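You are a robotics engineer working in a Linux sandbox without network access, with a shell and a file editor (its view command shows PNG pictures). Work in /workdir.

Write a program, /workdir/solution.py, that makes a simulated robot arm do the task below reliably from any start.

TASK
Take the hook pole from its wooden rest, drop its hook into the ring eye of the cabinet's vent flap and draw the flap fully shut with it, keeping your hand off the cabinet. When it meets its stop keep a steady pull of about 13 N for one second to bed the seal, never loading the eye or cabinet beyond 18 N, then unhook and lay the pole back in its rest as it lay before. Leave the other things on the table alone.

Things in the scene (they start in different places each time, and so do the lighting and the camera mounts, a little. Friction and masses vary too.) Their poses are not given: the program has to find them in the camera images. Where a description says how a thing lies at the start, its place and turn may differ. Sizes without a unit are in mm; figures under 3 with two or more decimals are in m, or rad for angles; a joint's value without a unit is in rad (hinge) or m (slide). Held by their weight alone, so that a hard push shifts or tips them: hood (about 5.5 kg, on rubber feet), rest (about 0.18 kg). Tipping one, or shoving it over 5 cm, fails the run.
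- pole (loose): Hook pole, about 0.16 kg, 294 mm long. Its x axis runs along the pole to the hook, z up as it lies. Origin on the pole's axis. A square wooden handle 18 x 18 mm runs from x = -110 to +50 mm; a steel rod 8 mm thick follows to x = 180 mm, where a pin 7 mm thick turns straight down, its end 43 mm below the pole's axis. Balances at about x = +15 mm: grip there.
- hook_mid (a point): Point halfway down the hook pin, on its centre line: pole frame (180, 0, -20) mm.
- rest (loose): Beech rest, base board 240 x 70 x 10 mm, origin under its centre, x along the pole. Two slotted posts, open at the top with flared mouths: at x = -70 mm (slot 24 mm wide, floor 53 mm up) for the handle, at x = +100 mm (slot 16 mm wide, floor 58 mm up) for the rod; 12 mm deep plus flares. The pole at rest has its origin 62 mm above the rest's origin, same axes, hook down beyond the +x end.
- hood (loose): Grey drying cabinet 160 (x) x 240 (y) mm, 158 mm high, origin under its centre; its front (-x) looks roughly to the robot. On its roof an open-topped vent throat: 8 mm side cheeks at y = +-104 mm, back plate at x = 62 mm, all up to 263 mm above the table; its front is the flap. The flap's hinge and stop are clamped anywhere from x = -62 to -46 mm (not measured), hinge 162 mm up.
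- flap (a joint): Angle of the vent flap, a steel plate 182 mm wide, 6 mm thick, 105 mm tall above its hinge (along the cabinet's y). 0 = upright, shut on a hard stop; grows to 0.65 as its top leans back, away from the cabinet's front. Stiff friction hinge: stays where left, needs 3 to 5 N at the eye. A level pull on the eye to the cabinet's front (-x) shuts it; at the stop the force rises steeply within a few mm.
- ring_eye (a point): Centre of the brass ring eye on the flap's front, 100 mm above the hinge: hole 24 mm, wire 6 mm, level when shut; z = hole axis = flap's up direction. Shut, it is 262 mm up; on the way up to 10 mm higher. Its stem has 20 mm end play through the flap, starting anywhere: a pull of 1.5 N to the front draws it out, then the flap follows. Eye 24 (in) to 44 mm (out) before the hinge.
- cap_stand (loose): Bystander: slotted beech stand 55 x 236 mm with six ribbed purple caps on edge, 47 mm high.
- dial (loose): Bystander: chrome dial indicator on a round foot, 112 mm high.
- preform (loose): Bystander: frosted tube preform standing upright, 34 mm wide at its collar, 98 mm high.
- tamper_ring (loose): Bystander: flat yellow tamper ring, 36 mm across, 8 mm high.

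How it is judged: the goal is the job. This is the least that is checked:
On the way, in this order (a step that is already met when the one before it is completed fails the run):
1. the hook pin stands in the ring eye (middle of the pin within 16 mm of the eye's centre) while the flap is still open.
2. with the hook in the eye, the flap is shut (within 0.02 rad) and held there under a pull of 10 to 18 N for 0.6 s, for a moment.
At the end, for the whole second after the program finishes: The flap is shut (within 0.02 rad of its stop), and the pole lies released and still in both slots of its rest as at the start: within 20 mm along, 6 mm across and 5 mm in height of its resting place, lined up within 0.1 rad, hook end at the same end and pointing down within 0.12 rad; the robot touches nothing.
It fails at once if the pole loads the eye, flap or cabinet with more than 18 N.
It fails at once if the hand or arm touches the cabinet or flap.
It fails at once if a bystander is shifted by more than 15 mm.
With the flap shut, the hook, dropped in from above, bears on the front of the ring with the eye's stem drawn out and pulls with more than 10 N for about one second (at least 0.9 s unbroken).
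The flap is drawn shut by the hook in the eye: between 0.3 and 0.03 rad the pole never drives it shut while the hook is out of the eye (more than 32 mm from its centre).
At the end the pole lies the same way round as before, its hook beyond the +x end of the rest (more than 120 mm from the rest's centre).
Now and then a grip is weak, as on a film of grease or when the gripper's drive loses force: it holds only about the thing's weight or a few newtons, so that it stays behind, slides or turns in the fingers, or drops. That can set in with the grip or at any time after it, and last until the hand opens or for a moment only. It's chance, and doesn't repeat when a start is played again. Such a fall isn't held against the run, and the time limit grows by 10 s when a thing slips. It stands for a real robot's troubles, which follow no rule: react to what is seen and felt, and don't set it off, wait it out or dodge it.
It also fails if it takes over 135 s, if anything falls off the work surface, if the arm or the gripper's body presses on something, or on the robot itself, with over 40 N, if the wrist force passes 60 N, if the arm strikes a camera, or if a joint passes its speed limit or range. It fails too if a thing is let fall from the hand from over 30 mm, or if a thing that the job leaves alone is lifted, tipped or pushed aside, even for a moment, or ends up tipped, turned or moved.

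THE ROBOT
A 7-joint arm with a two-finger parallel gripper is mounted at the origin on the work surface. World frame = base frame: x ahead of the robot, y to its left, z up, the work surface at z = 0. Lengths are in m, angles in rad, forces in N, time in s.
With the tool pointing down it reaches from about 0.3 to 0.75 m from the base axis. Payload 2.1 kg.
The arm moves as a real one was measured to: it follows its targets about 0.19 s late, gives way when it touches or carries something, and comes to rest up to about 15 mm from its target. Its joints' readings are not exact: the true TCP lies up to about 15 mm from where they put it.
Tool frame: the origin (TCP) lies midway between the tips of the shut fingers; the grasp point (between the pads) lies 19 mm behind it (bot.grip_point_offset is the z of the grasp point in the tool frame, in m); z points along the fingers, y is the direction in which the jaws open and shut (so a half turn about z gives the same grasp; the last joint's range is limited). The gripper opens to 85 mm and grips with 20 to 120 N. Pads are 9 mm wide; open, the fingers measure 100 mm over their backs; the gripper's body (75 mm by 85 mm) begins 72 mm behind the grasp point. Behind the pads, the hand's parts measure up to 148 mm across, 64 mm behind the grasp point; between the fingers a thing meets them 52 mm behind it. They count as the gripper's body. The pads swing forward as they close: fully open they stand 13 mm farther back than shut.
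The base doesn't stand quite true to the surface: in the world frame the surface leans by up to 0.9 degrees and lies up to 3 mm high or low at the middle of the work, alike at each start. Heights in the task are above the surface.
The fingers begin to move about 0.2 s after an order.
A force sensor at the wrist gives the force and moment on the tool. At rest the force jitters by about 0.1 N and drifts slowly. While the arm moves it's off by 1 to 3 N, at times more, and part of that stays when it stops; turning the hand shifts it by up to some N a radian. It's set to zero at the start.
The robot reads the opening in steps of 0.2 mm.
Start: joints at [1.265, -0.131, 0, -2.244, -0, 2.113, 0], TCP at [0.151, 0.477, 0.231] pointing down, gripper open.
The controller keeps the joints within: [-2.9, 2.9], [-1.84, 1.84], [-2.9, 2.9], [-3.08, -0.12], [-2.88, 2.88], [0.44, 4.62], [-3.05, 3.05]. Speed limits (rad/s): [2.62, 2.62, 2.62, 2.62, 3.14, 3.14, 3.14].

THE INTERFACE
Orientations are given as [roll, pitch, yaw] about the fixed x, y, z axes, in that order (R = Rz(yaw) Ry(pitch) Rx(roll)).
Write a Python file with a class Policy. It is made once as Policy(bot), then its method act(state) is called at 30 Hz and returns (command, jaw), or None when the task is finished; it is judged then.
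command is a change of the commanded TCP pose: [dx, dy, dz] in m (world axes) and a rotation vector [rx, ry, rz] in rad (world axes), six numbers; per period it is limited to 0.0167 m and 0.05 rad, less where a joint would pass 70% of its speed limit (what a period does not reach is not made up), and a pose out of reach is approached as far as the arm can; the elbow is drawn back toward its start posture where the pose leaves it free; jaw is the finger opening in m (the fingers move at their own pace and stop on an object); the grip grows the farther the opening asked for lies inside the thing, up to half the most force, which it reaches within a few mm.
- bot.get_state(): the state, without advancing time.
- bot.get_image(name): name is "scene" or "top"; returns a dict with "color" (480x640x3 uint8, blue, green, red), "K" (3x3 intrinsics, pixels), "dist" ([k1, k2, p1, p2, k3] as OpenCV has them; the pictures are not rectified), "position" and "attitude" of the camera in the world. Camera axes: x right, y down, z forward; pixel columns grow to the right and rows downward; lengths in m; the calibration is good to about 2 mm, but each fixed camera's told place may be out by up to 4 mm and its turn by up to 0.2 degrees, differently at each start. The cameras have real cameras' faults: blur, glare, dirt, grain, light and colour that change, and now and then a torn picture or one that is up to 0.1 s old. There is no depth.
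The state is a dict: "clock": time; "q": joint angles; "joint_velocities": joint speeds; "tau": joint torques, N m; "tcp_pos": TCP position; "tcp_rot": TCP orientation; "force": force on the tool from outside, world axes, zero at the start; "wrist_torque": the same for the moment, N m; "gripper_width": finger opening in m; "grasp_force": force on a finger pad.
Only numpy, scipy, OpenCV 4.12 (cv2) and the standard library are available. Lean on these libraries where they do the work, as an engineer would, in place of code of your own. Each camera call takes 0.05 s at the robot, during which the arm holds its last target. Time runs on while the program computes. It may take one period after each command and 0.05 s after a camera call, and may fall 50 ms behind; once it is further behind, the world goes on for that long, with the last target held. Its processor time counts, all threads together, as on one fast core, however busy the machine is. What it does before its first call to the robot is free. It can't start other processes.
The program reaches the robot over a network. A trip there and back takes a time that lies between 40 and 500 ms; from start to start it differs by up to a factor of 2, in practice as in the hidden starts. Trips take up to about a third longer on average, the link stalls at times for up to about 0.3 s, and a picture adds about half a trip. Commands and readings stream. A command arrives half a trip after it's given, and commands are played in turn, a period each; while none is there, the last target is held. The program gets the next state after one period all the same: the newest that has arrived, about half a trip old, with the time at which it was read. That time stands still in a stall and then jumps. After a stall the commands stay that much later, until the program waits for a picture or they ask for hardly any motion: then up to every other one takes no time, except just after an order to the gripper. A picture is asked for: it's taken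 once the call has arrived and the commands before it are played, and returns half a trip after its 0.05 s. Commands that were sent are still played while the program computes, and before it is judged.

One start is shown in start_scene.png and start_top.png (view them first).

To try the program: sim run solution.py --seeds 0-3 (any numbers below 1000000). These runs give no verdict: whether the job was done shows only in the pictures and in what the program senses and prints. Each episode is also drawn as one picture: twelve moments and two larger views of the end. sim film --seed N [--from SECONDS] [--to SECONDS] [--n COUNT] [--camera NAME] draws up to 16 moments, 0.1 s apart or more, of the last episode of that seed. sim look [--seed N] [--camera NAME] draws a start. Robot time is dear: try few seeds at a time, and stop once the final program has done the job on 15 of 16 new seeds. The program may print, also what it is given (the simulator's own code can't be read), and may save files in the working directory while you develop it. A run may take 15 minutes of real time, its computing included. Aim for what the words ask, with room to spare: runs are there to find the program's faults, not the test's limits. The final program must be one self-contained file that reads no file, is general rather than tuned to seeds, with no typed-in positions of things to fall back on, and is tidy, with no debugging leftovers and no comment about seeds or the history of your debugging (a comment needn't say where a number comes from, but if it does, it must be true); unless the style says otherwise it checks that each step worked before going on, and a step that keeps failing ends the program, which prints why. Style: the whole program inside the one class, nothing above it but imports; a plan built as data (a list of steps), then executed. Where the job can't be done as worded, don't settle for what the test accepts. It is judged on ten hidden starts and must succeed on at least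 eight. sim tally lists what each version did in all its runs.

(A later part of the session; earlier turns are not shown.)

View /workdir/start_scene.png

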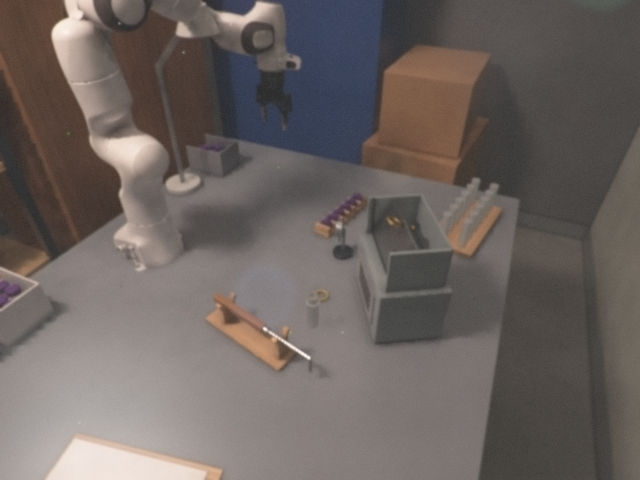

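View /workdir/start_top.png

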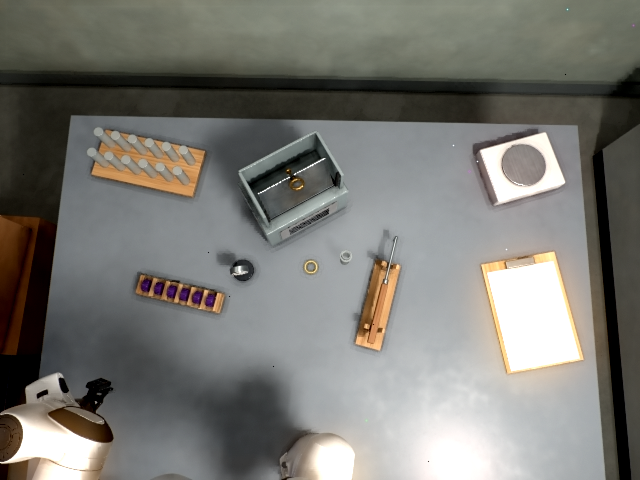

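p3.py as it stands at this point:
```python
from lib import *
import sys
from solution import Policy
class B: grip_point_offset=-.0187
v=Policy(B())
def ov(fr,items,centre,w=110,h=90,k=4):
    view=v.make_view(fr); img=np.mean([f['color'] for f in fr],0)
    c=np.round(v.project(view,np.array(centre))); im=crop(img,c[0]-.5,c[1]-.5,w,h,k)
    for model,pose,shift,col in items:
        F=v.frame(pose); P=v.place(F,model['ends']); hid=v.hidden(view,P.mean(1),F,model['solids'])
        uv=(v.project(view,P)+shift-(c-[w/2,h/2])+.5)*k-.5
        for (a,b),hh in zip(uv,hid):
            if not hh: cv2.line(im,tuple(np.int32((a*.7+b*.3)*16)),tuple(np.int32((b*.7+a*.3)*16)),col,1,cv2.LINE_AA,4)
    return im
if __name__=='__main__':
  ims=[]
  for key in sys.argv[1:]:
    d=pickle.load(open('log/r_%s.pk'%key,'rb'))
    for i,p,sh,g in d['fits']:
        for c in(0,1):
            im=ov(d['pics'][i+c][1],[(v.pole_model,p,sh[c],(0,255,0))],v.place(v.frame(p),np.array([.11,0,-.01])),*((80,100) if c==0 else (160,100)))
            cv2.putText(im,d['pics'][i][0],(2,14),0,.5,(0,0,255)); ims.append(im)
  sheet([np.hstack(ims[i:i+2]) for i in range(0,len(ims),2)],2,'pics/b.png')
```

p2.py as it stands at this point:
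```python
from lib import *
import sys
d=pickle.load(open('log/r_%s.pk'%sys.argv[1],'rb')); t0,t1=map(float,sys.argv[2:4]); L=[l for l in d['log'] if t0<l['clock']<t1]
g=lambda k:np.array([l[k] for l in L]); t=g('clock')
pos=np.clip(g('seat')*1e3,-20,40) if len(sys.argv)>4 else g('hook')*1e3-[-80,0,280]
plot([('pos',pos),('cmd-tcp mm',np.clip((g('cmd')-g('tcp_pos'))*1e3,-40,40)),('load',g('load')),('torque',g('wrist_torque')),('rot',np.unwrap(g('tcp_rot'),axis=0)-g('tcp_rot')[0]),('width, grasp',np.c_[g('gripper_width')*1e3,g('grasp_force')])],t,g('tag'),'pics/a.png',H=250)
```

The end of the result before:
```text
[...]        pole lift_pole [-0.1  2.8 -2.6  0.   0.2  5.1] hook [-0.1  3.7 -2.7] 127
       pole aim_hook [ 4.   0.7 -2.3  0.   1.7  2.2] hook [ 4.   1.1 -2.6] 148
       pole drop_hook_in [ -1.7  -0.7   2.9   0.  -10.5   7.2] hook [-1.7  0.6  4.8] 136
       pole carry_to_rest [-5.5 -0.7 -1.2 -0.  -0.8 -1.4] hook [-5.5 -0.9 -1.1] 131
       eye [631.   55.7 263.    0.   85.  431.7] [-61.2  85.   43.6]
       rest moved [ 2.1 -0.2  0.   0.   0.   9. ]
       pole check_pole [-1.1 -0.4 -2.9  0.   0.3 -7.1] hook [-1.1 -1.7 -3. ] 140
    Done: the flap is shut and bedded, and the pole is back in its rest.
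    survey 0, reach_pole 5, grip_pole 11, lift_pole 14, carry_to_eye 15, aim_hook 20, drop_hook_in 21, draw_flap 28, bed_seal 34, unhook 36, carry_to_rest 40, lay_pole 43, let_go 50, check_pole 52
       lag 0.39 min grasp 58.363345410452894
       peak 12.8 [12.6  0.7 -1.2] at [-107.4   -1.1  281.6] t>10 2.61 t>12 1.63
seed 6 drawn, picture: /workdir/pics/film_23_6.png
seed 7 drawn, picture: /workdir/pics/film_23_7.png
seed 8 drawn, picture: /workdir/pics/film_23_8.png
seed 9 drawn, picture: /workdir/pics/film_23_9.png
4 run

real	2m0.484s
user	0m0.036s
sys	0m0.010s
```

```bash
cd /workdir; python3 p3.py 75721; python3 p2.py 38755 25 50; cp pics/a.png pics/a2.png;  python3 p2.py 38755 10 21 s; cp pics/a.png pics/a3.png; python3 p2.py 38755 52 64 s;  python3 -c "
import cv2,numpy as np
cv2.imwrite('pics/a.png',cv2.resize(np.hstack([cv2.imread('pics/a3.png'),cv2.imread('pics/a.png')]),None,fx=.55,fy=.8,interpolation=cv2.INTER_AREA))"
```

View /workdir/pics/b.png

View /workdir/pics/a2.png

View /workdir/pics/a.png

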